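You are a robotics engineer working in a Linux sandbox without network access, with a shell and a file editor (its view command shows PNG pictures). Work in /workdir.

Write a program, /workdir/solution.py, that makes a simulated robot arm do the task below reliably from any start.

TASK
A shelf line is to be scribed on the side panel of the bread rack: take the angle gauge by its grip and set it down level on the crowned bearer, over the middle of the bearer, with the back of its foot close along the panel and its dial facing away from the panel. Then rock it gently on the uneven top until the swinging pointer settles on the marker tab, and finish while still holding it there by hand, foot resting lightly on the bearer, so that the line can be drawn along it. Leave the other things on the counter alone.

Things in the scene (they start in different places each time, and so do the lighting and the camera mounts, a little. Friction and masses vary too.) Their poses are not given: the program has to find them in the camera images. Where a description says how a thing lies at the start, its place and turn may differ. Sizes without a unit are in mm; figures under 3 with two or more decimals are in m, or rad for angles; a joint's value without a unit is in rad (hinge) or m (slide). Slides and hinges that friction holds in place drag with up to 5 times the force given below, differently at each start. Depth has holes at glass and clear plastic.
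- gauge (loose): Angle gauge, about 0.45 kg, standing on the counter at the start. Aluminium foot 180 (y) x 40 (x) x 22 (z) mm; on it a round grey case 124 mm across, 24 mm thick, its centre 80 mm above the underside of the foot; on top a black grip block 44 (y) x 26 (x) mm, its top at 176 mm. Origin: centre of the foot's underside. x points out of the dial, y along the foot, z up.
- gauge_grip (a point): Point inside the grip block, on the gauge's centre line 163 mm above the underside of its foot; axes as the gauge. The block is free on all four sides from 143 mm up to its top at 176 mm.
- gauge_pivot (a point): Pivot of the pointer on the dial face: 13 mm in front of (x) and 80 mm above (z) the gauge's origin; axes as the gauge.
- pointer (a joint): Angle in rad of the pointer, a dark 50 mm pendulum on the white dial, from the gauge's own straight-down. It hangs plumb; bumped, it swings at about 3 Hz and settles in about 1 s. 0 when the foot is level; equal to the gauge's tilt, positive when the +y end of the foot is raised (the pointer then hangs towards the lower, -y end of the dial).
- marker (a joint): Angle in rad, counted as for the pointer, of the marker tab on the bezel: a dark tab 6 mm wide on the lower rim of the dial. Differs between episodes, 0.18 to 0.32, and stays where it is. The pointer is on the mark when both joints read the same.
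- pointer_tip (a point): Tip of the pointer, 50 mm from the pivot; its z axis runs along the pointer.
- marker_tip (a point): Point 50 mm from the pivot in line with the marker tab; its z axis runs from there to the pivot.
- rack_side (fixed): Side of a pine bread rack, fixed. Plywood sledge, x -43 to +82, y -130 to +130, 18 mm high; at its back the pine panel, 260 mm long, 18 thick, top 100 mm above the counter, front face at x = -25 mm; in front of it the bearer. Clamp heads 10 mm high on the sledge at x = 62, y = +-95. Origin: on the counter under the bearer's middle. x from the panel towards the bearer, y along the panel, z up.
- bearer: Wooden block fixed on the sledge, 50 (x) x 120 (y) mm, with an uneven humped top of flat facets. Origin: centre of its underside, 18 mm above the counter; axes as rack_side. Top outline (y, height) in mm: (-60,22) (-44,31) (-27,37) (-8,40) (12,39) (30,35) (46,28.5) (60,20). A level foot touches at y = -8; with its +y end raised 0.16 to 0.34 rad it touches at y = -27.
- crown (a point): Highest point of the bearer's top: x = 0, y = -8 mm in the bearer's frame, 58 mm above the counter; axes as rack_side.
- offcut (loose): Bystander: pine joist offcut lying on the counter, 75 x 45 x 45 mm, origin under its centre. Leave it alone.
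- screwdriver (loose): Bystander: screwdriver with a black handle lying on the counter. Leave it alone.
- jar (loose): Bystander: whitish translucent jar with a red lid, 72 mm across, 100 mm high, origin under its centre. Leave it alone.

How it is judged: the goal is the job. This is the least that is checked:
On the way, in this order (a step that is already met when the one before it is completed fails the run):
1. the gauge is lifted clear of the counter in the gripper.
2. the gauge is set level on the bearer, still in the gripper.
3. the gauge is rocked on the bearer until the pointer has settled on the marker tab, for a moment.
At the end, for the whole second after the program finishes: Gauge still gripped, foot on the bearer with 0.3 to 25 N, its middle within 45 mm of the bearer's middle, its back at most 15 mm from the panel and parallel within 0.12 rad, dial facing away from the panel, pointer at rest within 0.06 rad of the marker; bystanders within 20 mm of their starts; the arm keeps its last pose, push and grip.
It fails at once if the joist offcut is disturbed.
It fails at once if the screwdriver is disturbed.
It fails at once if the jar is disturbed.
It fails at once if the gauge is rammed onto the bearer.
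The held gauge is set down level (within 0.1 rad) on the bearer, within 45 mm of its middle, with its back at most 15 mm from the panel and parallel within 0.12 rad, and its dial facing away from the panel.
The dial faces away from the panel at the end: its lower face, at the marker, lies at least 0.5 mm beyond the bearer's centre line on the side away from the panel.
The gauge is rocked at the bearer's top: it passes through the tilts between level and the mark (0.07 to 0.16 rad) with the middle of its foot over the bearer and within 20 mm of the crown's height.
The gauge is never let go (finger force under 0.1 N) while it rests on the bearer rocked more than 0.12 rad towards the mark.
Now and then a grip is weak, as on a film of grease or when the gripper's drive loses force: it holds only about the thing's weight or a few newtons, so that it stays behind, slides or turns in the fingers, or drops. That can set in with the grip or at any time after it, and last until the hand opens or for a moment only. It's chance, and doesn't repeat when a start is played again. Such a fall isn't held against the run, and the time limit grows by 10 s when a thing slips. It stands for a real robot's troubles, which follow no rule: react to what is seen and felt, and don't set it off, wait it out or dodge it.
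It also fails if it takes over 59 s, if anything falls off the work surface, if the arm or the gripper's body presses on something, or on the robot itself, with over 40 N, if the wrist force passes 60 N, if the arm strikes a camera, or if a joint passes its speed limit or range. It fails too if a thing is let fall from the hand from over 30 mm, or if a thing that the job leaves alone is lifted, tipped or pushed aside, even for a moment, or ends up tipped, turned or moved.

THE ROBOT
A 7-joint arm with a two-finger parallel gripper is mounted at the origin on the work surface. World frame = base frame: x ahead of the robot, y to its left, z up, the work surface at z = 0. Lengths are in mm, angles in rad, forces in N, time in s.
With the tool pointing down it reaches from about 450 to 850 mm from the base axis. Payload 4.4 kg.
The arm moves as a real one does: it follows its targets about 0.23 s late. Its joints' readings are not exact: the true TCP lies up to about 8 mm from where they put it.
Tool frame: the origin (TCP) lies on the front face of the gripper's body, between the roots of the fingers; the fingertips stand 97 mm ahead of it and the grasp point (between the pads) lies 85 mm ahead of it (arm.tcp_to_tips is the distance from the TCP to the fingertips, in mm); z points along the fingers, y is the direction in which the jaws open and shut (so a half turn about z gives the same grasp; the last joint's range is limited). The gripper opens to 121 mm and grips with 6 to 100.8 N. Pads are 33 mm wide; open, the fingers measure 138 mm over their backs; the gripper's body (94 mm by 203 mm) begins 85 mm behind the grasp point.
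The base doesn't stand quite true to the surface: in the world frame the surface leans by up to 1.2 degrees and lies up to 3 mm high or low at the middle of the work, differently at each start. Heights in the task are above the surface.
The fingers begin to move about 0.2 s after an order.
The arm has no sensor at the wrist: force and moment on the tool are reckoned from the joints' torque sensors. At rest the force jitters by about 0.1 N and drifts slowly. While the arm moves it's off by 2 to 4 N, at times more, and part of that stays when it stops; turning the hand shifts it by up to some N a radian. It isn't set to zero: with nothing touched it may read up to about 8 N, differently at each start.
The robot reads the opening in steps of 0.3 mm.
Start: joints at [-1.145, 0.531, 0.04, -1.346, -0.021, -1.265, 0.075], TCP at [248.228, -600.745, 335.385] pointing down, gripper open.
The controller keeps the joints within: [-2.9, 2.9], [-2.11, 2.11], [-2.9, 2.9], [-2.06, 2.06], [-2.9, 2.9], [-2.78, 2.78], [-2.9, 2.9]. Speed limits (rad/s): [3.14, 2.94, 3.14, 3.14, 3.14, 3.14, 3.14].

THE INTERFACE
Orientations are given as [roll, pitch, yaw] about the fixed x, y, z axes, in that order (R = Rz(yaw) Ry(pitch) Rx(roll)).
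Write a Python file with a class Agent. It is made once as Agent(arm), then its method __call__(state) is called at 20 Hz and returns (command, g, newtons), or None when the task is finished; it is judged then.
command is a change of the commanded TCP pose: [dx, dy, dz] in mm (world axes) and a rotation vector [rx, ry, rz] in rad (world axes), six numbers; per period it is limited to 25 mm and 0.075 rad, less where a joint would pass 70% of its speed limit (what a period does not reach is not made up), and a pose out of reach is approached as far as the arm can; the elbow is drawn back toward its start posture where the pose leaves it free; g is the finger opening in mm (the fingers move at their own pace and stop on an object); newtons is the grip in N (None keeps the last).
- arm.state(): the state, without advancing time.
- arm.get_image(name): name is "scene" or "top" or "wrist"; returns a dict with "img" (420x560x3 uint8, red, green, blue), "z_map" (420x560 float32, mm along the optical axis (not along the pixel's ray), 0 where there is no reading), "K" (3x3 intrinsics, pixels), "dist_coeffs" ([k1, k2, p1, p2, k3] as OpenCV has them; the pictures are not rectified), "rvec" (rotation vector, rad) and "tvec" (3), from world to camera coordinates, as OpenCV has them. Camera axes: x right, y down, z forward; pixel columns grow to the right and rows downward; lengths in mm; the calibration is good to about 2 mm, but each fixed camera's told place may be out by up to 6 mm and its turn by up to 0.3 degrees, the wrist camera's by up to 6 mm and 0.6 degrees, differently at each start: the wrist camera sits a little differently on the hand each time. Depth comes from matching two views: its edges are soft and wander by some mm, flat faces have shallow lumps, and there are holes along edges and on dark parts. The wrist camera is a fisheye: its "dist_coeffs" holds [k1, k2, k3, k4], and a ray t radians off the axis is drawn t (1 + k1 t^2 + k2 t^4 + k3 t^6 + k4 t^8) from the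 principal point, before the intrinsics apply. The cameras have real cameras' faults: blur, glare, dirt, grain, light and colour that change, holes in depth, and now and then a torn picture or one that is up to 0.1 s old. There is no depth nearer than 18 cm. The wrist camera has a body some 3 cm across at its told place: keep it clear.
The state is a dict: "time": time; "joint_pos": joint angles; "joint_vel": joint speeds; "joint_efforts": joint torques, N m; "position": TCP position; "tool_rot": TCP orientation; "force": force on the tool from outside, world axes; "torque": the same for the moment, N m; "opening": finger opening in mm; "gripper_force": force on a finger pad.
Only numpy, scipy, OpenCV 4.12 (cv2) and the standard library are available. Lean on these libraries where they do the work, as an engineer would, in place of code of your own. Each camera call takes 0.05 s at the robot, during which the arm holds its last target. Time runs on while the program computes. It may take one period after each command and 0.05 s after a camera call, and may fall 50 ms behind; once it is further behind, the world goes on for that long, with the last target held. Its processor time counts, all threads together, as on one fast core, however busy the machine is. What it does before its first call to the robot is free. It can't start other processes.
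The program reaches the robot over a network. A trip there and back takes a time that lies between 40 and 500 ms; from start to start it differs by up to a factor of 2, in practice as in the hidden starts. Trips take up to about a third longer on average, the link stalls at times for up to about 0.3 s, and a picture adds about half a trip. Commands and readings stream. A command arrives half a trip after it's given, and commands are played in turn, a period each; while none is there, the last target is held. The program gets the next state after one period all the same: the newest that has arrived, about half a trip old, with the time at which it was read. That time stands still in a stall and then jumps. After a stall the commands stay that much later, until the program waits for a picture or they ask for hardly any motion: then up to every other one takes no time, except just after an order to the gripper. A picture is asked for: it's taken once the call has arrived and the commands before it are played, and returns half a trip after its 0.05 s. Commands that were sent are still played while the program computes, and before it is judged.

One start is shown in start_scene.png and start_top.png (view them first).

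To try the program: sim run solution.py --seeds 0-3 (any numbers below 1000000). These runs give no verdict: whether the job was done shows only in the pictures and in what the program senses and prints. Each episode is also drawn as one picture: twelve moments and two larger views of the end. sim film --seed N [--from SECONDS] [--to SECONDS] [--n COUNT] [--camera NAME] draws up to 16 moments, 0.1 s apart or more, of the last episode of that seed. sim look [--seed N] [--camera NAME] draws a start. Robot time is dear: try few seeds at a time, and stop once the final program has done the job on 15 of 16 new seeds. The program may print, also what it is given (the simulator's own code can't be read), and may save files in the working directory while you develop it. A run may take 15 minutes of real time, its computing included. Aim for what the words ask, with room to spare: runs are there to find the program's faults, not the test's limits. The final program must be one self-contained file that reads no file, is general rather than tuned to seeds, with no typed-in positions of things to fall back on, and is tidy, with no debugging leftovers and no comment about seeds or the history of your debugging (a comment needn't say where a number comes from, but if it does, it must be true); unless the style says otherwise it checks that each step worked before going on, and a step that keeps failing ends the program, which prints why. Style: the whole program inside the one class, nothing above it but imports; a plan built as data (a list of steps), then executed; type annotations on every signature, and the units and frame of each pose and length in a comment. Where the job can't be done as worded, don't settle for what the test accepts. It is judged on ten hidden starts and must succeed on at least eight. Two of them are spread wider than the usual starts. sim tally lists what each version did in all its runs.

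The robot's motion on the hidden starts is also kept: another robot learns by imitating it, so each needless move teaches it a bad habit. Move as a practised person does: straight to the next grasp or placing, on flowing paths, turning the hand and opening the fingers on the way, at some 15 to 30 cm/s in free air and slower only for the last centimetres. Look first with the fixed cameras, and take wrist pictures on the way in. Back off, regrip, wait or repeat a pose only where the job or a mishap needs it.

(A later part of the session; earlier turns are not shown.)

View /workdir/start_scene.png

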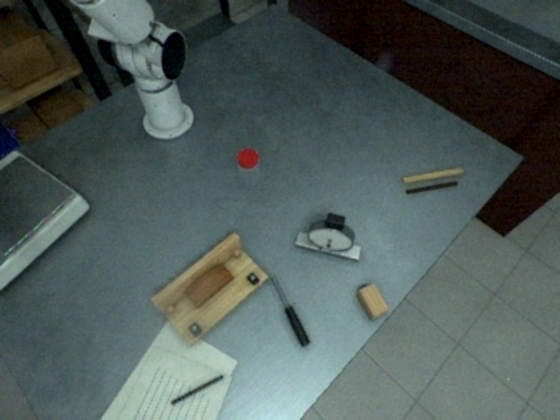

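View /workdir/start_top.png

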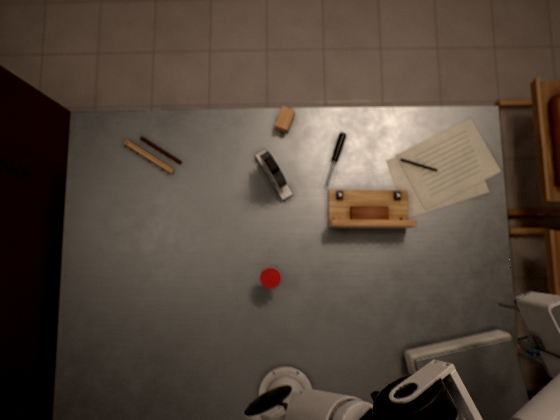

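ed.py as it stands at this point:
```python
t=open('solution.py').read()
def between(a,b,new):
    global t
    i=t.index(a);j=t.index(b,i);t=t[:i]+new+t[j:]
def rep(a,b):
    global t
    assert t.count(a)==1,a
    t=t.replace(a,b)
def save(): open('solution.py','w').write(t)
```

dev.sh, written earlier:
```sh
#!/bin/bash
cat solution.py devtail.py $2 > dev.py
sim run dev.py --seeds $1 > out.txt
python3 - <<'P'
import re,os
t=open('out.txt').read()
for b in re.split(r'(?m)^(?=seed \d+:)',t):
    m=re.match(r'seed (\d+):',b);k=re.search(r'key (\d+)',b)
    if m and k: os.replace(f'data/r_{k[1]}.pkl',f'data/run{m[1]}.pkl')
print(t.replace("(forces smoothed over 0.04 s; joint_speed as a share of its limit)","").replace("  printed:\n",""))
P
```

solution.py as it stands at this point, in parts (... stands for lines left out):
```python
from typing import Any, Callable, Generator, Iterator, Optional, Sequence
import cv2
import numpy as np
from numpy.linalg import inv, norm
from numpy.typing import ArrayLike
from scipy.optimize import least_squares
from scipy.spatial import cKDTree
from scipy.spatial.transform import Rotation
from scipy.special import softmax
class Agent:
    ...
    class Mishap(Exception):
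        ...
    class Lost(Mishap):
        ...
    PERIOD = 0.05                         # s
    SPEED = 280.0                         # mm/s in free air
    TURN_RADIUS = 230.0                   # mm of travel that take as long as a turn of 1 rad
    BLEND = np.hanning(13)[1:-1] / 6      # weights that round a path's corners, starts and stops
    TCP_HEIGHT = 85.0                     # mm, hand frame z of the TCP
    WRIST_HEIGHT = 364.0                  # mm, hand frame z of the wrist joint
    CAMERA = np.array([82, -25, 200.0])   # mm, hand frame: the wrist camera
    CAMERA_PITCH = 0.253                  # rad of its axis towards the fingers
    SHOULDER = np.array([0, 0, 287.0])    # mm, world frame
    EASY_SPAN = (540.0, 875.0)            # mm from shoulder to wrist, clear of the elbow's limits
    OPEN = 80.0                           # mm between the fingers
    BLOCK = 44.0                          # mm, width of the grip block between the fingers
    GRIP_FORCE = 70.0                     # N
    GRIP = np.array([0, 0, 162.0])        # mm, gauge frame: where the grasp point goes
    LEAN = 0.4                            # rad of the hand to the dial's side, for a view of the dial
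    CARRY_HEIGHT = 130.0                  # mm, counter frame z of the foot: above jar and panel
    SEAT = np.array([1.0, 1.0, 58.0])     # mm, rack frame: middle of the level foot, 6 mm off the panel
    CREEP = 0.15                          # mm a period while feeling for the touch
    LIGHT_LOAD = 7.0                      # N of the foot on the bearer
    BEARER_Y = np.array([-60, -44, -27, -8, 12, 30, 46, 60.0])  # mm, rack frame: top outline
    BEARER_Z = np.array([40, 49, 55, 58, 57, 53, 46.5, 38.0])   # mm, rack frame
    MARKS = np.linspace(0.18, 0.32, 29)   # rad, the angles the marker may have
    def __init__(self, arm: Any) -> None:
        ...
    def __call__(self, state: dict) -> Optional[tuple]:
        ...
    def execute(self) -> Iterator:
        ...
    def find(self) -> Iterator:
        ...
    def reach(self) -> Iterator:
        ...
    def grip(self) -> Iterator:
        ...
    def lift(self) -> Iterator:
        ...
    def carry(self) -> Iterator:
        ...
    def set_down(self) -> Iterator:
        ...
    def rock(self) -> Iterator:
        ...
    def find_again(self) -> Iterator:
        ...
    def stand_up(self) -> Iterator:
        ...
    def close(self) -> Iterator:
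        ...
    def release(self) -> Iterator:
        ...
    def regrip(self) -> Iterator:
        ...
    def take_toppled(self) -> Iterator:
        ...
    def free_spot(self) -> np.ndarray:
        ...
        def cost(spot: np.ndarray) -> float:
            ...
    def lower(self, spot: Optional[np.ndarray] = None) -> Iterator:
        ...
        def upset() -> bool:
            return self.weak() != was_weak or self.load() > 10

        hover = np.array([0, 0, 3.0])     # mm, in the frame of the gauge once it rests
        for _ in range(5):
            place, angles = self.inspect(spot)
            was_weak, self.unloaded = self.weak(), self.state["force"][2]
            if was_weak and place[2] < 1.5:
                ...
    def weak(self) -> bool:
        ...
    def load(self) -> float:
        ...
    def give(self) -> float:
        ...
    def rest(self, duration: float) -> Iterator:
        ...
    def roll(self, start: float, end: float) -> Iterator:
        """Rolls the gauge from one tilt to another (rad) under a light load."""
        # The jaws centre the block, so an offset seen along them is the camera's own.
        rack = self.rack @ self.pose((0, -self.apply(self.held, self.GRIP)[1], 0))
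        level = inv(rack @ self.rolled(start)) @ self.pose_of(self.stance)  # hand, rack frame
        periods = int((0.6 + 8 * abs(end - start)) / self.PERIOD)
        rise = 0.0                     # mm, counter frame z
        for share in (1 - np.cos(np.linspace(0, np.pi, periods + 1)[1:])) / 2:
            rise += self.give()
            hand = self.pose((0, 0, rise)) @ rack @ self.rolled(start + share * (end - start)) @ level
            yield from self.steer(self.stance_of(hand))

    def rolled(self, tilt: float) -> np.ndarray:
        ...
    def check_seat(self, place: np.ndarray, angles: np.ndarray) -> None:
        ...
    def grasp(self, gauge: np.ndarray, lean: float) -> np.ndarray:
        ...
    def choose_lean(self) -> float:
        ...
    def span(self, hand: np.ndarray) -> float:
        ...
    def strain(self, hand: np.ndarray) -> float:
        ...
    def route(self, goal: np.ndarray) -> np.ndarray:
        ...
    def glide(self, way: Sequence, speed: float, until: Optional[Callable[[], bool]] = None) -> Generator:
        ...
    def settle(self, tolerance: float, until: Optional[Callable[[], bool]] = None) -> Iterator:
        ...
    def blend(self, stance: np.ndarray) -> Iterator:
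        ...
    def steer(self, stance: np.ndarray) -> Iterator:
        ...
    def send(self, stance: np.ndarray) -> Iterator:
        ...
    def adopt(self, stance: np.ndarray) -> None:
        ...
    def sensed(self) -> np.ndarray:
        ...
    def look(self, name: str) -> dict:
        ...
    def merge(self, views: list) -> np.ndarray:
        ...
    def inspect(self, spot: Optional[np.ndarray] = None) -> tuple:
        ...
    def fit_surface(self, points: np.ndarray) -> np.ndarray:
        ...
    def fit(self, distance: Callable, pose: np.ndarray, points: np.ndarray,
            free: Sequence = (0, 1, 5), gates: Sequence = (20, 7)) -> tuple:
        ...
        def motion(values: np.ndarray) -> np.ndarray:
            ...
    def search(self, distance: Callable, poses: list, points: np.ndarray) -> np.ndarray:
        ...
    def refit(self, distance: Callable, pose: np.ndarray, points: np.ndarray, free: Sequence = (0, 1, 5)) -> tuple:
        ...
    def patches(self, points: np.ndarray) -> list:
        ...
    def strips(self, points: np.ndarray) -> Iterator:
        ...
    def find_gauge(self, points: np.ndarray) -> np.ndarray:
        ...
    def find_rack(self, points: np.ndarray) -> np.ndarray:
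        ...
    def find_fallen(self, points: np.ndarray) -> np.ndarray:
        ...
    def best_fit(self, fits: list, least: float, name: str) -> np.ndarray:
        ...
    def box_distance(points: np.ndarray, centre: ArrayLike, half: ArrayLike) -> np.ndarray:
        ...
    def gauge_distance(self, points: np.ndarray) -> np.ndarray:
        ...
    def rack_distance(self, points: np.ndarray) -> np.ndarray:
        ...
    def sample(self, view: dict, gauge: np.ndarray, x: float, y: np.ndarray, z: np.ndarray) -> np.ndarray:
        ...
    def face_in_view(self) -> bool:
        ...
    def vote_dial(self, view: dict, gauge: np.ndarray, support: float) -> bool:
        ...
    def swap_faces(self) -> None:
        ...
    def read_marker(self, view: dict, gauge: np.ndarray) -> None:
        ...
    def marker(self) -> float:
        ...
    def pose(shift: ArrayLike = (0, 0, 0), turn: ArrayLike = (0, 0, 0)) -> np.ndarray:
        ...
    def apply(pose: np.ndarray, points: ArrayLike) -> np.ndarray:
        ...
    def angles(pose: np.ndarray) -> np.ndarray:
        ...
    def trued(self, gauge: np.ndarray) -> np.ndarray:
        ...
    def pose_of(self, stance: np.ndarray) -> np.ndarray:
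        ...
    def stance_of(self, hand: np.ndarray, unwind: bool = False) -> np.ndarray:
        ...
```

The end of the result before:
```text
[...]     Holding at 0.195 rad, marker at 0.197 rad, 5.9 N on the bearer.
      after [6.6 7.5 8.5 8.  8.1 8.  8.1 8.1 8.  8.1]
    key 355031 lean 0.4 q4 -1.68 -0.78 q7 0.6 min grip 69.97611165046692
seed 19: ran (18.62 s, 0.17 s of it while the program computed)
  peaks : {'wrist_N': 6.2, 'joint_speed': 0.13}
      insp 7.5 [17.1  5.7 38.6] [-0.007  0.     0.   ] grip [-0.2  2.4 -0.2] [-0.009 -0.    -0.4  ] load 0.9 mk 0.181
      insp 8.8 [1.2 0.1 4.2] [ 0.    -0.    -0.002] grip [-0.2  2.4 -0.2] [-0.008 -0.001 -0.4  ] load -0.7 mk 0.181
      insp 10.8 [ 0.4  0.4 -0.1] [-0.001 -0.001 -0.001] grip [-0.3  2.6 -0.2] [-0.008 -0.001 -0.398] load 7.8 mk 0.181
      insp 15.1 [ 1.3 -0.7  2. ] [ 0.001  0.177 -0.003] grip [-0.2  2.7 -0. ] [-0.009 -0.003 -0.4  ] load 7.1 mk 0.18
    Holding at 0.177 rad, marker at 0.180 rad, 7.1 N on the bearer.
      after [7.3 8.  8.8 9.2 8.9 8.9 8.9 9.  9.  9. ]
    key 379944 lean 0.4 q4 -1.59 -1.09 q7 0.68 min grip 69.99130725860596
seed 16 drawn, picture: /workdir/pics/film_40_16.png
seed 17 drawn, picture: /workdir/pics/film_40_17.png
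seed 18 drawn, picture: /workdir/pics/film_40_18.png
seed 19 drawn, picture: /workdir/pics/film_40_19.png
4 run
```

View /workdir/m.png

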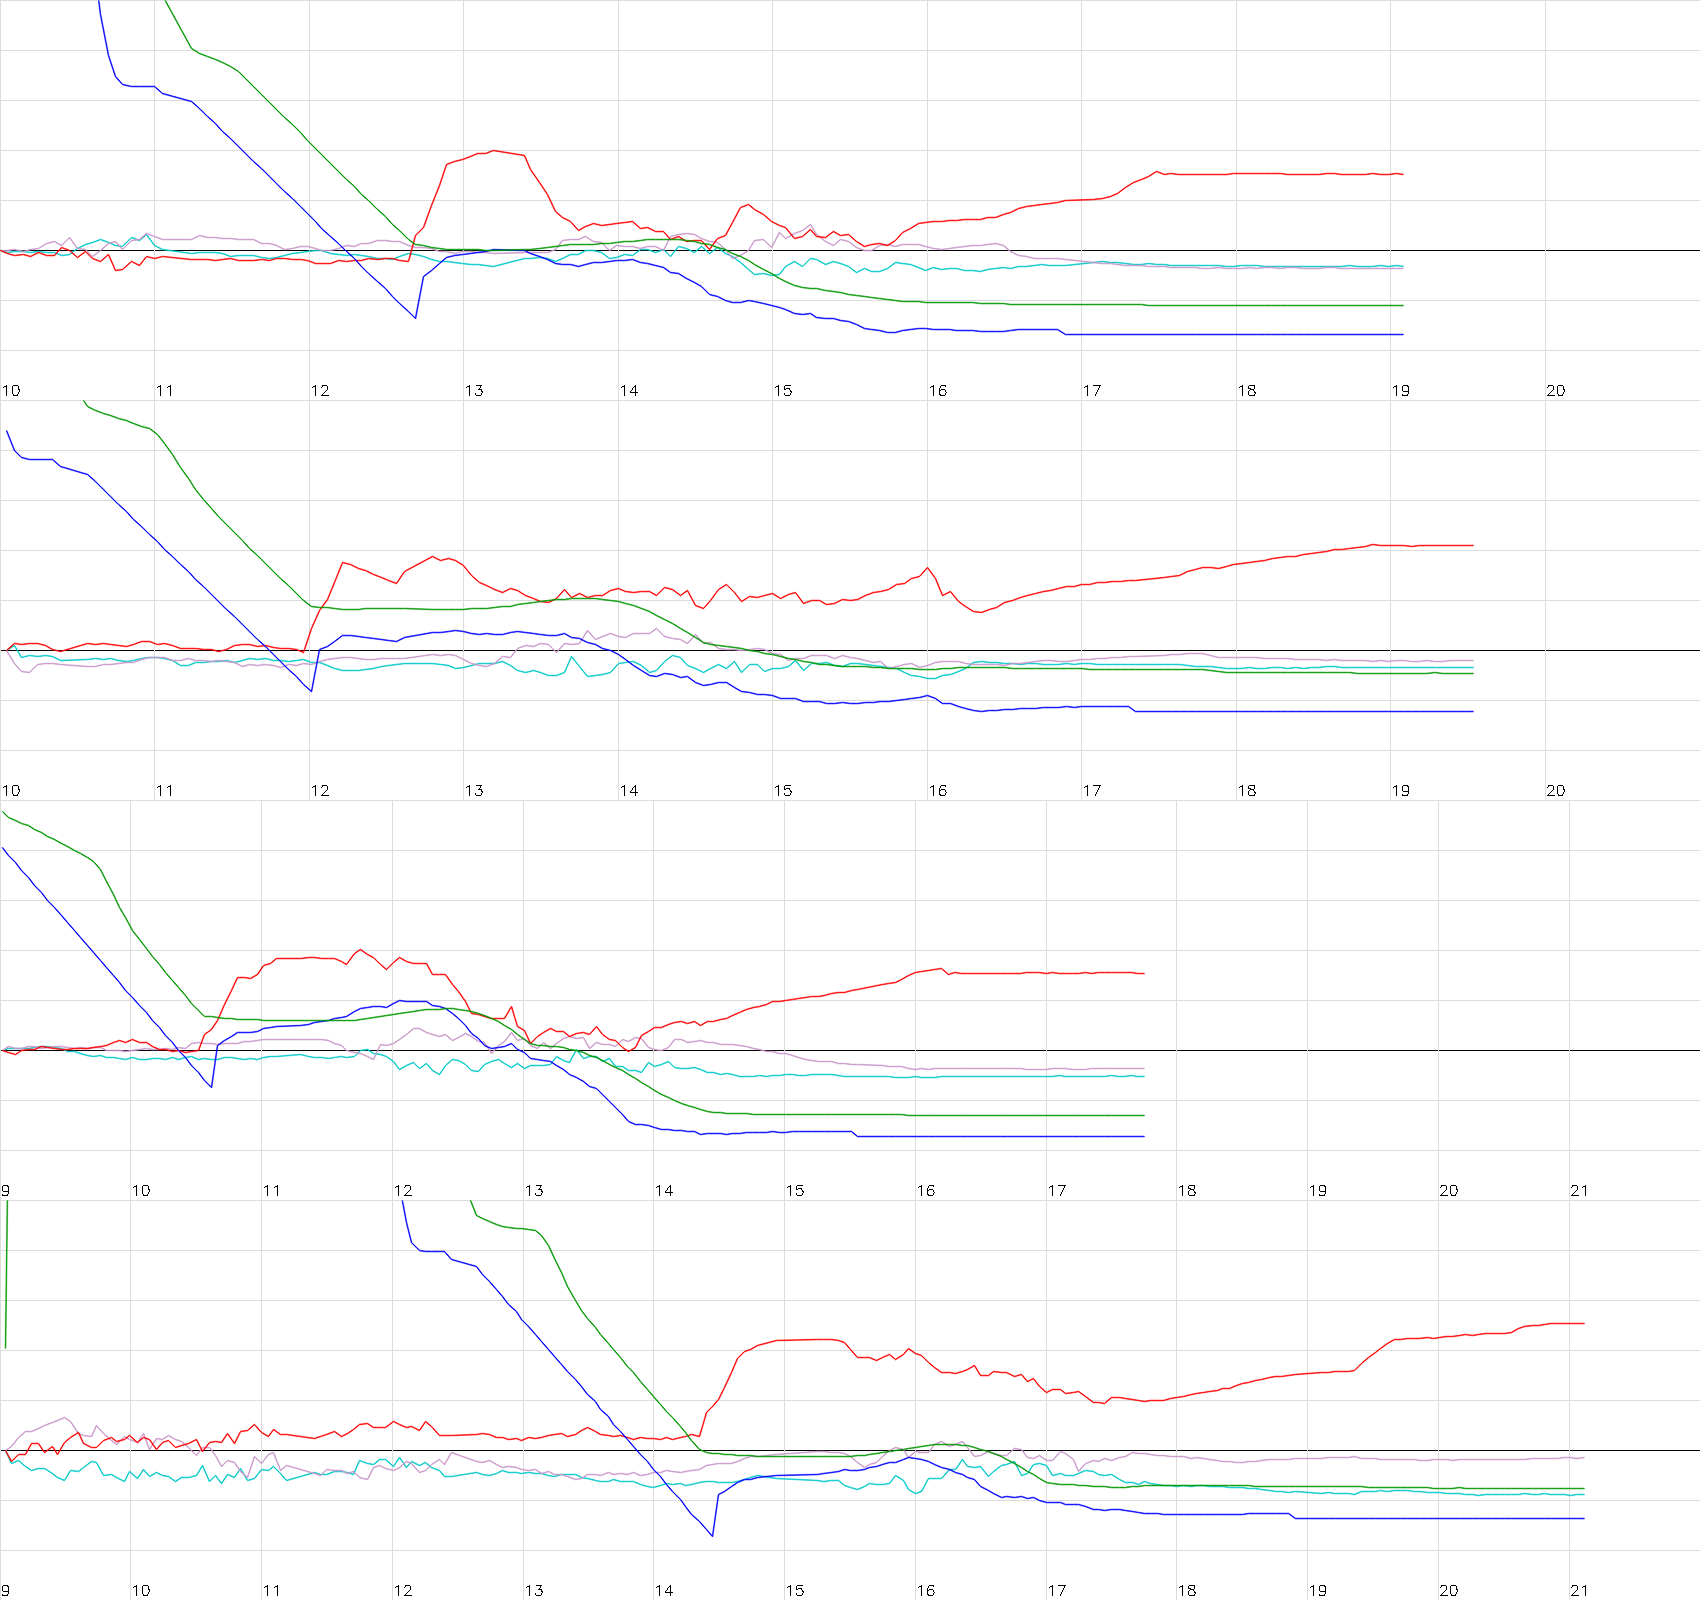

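```bash
cd /workdir; python3 - <<'E'
from ed import *
rep("if was_weak and place[2] < 1.5:","if was_weak and place[2] < 1.5 and abs(place[0]) < 12 and abs(angles[1]) < 0.07:")
rep("""            hand = self.pose((0, 0, rise)) @ rack @ self.rolled(start + share * (end - start)) @ level""","""            turned = share * (end - start)  # rad
            press = 2.0 * turned          # mm, since a moving arm bears less than one at rest
            hand = self.pose((0, 0, rise - press)) @ rack @ self.rolled(start + turned) @ level""")
save()
E
cat > faultbase.py <<'E'

Dev=Agent
class Agent(Dev):
    n=None;over=False
    def __call__(s,st):
        r=super().__call__(st)
        if r and s.n is not None and not s.over:
            s.n+=1
            if r[1]>50: s.over=True
            elif s.n>DELAY:
                if MODE=='weak': return r[0],r[1],6
                if s.n<DELAY+DUR: return r[0],47,r[2]
        return r
    def carry(s):
        if STEP=='carry' and s.n is None: s.n=0
        yield from super().carry()
    def rock(s):
        if STEP=='rock' and s.n is None: s.n=0
        yield from super().rock()
E
f(){ (cat faultbase.py; echo "MODE='$2';STEP='$3';DELAY=$4;DUR=5") > fault.py; ./dev.sh $1 fault.py; }
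f 18 weak carry 10; f 19 weak rock 10; f 12 drop carry 3; f 16 drop carry 14
```

```text
seed 18: ran (21.35 s, 0.14 s of it while the program computed)
  peaks : {'wrist_N': 6.45, 'joint_speed': 0.21}
      vote scene 0.0 False 2.66 [ 457. -197.    0.] [-2.86  0.    0.  ] 1317
      vote top 0.0 True 2.66 [ 455. -201.    0.] [0.26 0.   0.  ] 343
      vote wrist 2.9 True 4.06 [ 446. -206.    9.] [0.27 0.   0.  ] 2779
      WEAK 6.22 6.0 44.087999999999994 [ 497. -107.  292.]
      insp 8.2 [26.4  7.  31.3] [ 0.005  0.007 -0.   ] grip [ 0.3 -1.4 -0.4] [-0.001  0.001 -0.391] load -2.9 mk 0.199
      insp 9.5 [ 1.  -0.1  3.9] [-0.003 -0.002  0.   ] grip [ 0.4 -1.4 -0.4] [-0.004  0.001 -0.39 ] load 0.8 mk 0.198
      weak over 11.53 6.0 44.087999999999994 [622. 204. 226.]
    13.4 s, step 'set down': the grip was poor; the gauge was gripped anew on the bearer
      insp 13.5 [ 0.6 -0.4 -0.9] [-0.003 -0.048  0.001] grip [ 0.3 -1.3 -0.2] [ 0.009  0.007 -0.395] load 4.3 mk 0.194
      insp 14.3 [1.  0.  2.8] [-0.004 -0.007 -0.005] grip [ 0.1 -1.6 -0.2] [ 0.007  0.01  -0.398] load -7.0 mk 0.193
      insp 16.5 [ 0.7  1.  -0.6] [ 0.001 -0.001 -0.004] grip [ 0.3 -1.5 -0.3] [ 0.01   0.007 -0.397] load 6.8 mk 0.192
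      insp 19.8 [1.2 1.1 2. ] [ 0.001  0.189 -0.006] grip [ 0.  -1.7 -0.3] [ 0.009  0.005 -0.398] load 7.7 mk 0.19
    Holding at 0.189 rad, marker at 0.190 rad, 7.7 N on the bearer.
    key 355031 lean 0.4 q4 -1.68 -0.78 q7 0.66 min grip 5.992878824472427
seed 18 drawn, picture: /workdir/pics/film_41_18.png
1 run

seed 19: ran (15.65 s, 0.1 s of it while the program computed)
  peaks : {'wrist_N': 5.5, 'joint_speed': 0.13}
      vote scene 0.0 True 4.09 [529. -45.   0.] [-0.6  0.   0. ] 1459
      vote top 0.0 True 4.09 [538. -42.   0.] [-0.58  0.    0.  ] 433
      vote wrist 3.1 True 8.09 [531. -49.   2.] [-0.61 -0.   -0.  ] 2529
      insp 7.5 [16.9  6.2 38.5] [-0.003 -0.001  0.001] grip [-0.1  2.6 -0.2] [-0.007 -0.002 -0.399] load 1.2 mk 0.183
      insp 8.7 [1.2 0.5 4.3] [-0.001 -0.002 -0.002] grip [-0.2  2.7 -0.2] [-0.007 -0.004 -0.4  ] load -0.4 mk 0.181
      insp 10.8 [ 0.6 -0.6 -0.1] [-0.003 -0.001 -0.001] grip [-0.3  2.4 -0.2] [-0.008 -0.003 -0.398] load 6.8 mk 0.181
      WEAK 11.5 6.0 44.087999999999994 [564. 207. 221.]
      insp 14.1 [ 0.9 -2.1  1.8] [-0.003  0.18   0.001] grip [-0.2  2.2 -0. ] [-0.008 -0.003 -0.396] load 6.1 mk 0.18
    Holding at 0.180 rad, marker at 0.180 rad, 6.1 N on the bearer.
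    key 379944 lean 0.4 q4 -1.59 -1.09 q7 0.68 min grip 5.985318794846535
seed 19 drawn, picture: /workdir/pics/film_42_19.png
1 run

seed 12: ran (23.55 s, 0.28 s of it while the program computed)
  peaks : {'wrist_N': 7.72, 'joint_speed': 0.13}
      vote scene 0.0 True 4.08 [564. -68.   0.] [-0.77  0.    0.  ] 1555
      vote top 0.0 True 3.93 [562. -60.   0.] [-0.75  0.    0.  ] 485
      vote wrist 3.1 True 7.93 [561. -71.   6.] [-0.76 -0.    0.  ] 2611
      WEAK 6.09 0.0 45.424 [547.  -4. 292.]
    6.4 s, step 'carry': the gauge slipped out of the fingers
      weak over 6.39 0.0 30.394 [534.  62. 292.]
      vote scene 7.9 True 4.09 [551. -73.   0.] [-0.64  0.    0.  ] 1537
      vote top 7.9 True 4.22 [549. -65.  -0.] [-0.64  0.    0.  ] 269
      vote wrist 7.9 True 5.07 [548. -76.  -0.] [-0.64  0.    0.  ] 1076
      vote wrist 9.7 True 9.07 [548. -76.   6.] [-0.63 -0.    0.01] 2532
      insp 14.4 [20.   3.9 30.1] [ 0.009  0.001 -0.002] grip [-0.2  0.1 -0.7] [ 0.003  0.001 -0.39 ] load -5.9 mk 0.277
      insp 15.6 [1.2 0.1 4.6] [-0.001 -0.003 -0.001] grip [-0.2  0.4 -0.6] [ 0.003 -0.002 -0.389] load 0.4 mk 0.276
      insp 18.0 [ 0.6  0.1 -0.3] [ 0.    -0.001 -0.   ] grip [-0.2  0.3 -0.4] [ 0.004 -0.    -0.388] load 7.5 mk 0.276
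      insp 22.0 [ 1.  -1.6  4.1] [-0.002  0.272  0.   ] grip [-0.3  0.2 -0.6] [ 0.004 -0.003 -0.387] load 7.3 mk 0.274
    Holding at 0.272 rad, marker at 0.274 rad, 7.3 N on the bearer.
    key 388179 lean 0.4 q4 -1.62 -1.29 q7 0.65 min grip 0.0
seed 12 drawn, picture: /workdir/pics/film_43_12.png
1 run

seed 16: stopped at 25.89 s: the arm or the gripper's body pressed on something with over 40 N (25.89 s, 0.41 s of it while the program computed)
  peaks : {'wrist_N': 52.8, 'joint_speed': 0.67}
      vote scene 0.0 True 4.1 [ 532. -126.    0.] [-0.13  0.    0.  ] 1517
      vote top 0.0 True 4.11 [ 523. -135.    0.] [-0.14  0.    0.  ] 463
      vote wrist 3.0 True 8.11 [ 523. -134.    5.] [-0.13 -0.    0.01] 2677
      WEAK 6.57 0.0 45.424 [597.  70. 292.]
    6.9 s, step 'carry': the gauge slipped out of the fingers
      weak over 6.87 0.0 30.394 [620. 133. 292.]
      vote scene 8.4 False 1.04 [680. -50.  30.] [ 2.19 -0.08 -1.66] 2332
      vote top 8.4 True 2.04 [674. -60.  30.] [-0.95  0.08  1.66] 888
      vote wrist 8.4 True 3.04 [672. -60.  30.] [-0.95  0.08  1.66] 2019
      adopt 18.5 [  3.91   -4.138 -29.502  -0.01   -0.007   0.003]
      adopt 20.2 [ -2.253   3.576 -21.271   0.005   0.016  -0.033]
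      insp 21.0 [ 0.3  2.3 26. ] [ 0.     0.019 -0.011] grip [-3.5 -0.2 -8.7] [ 0.011 -0.003 -1.254] load -5.8 mk 0.303
      insp 22.1 [0.2 0.8 4.3] [-0.     0.001 -0.   ] grip [-3.7  0.6 -8.5] [ 0.012 -0.003 -1.253] load 1.9 mk 0.303
      vote wrist 24.4 False 3.96 [ 678. -132.    6.] [1.57 0.01 0.01] 6815
seed 16 drawn, picture: /workdir/pics/film_44_16.png
1 run
```

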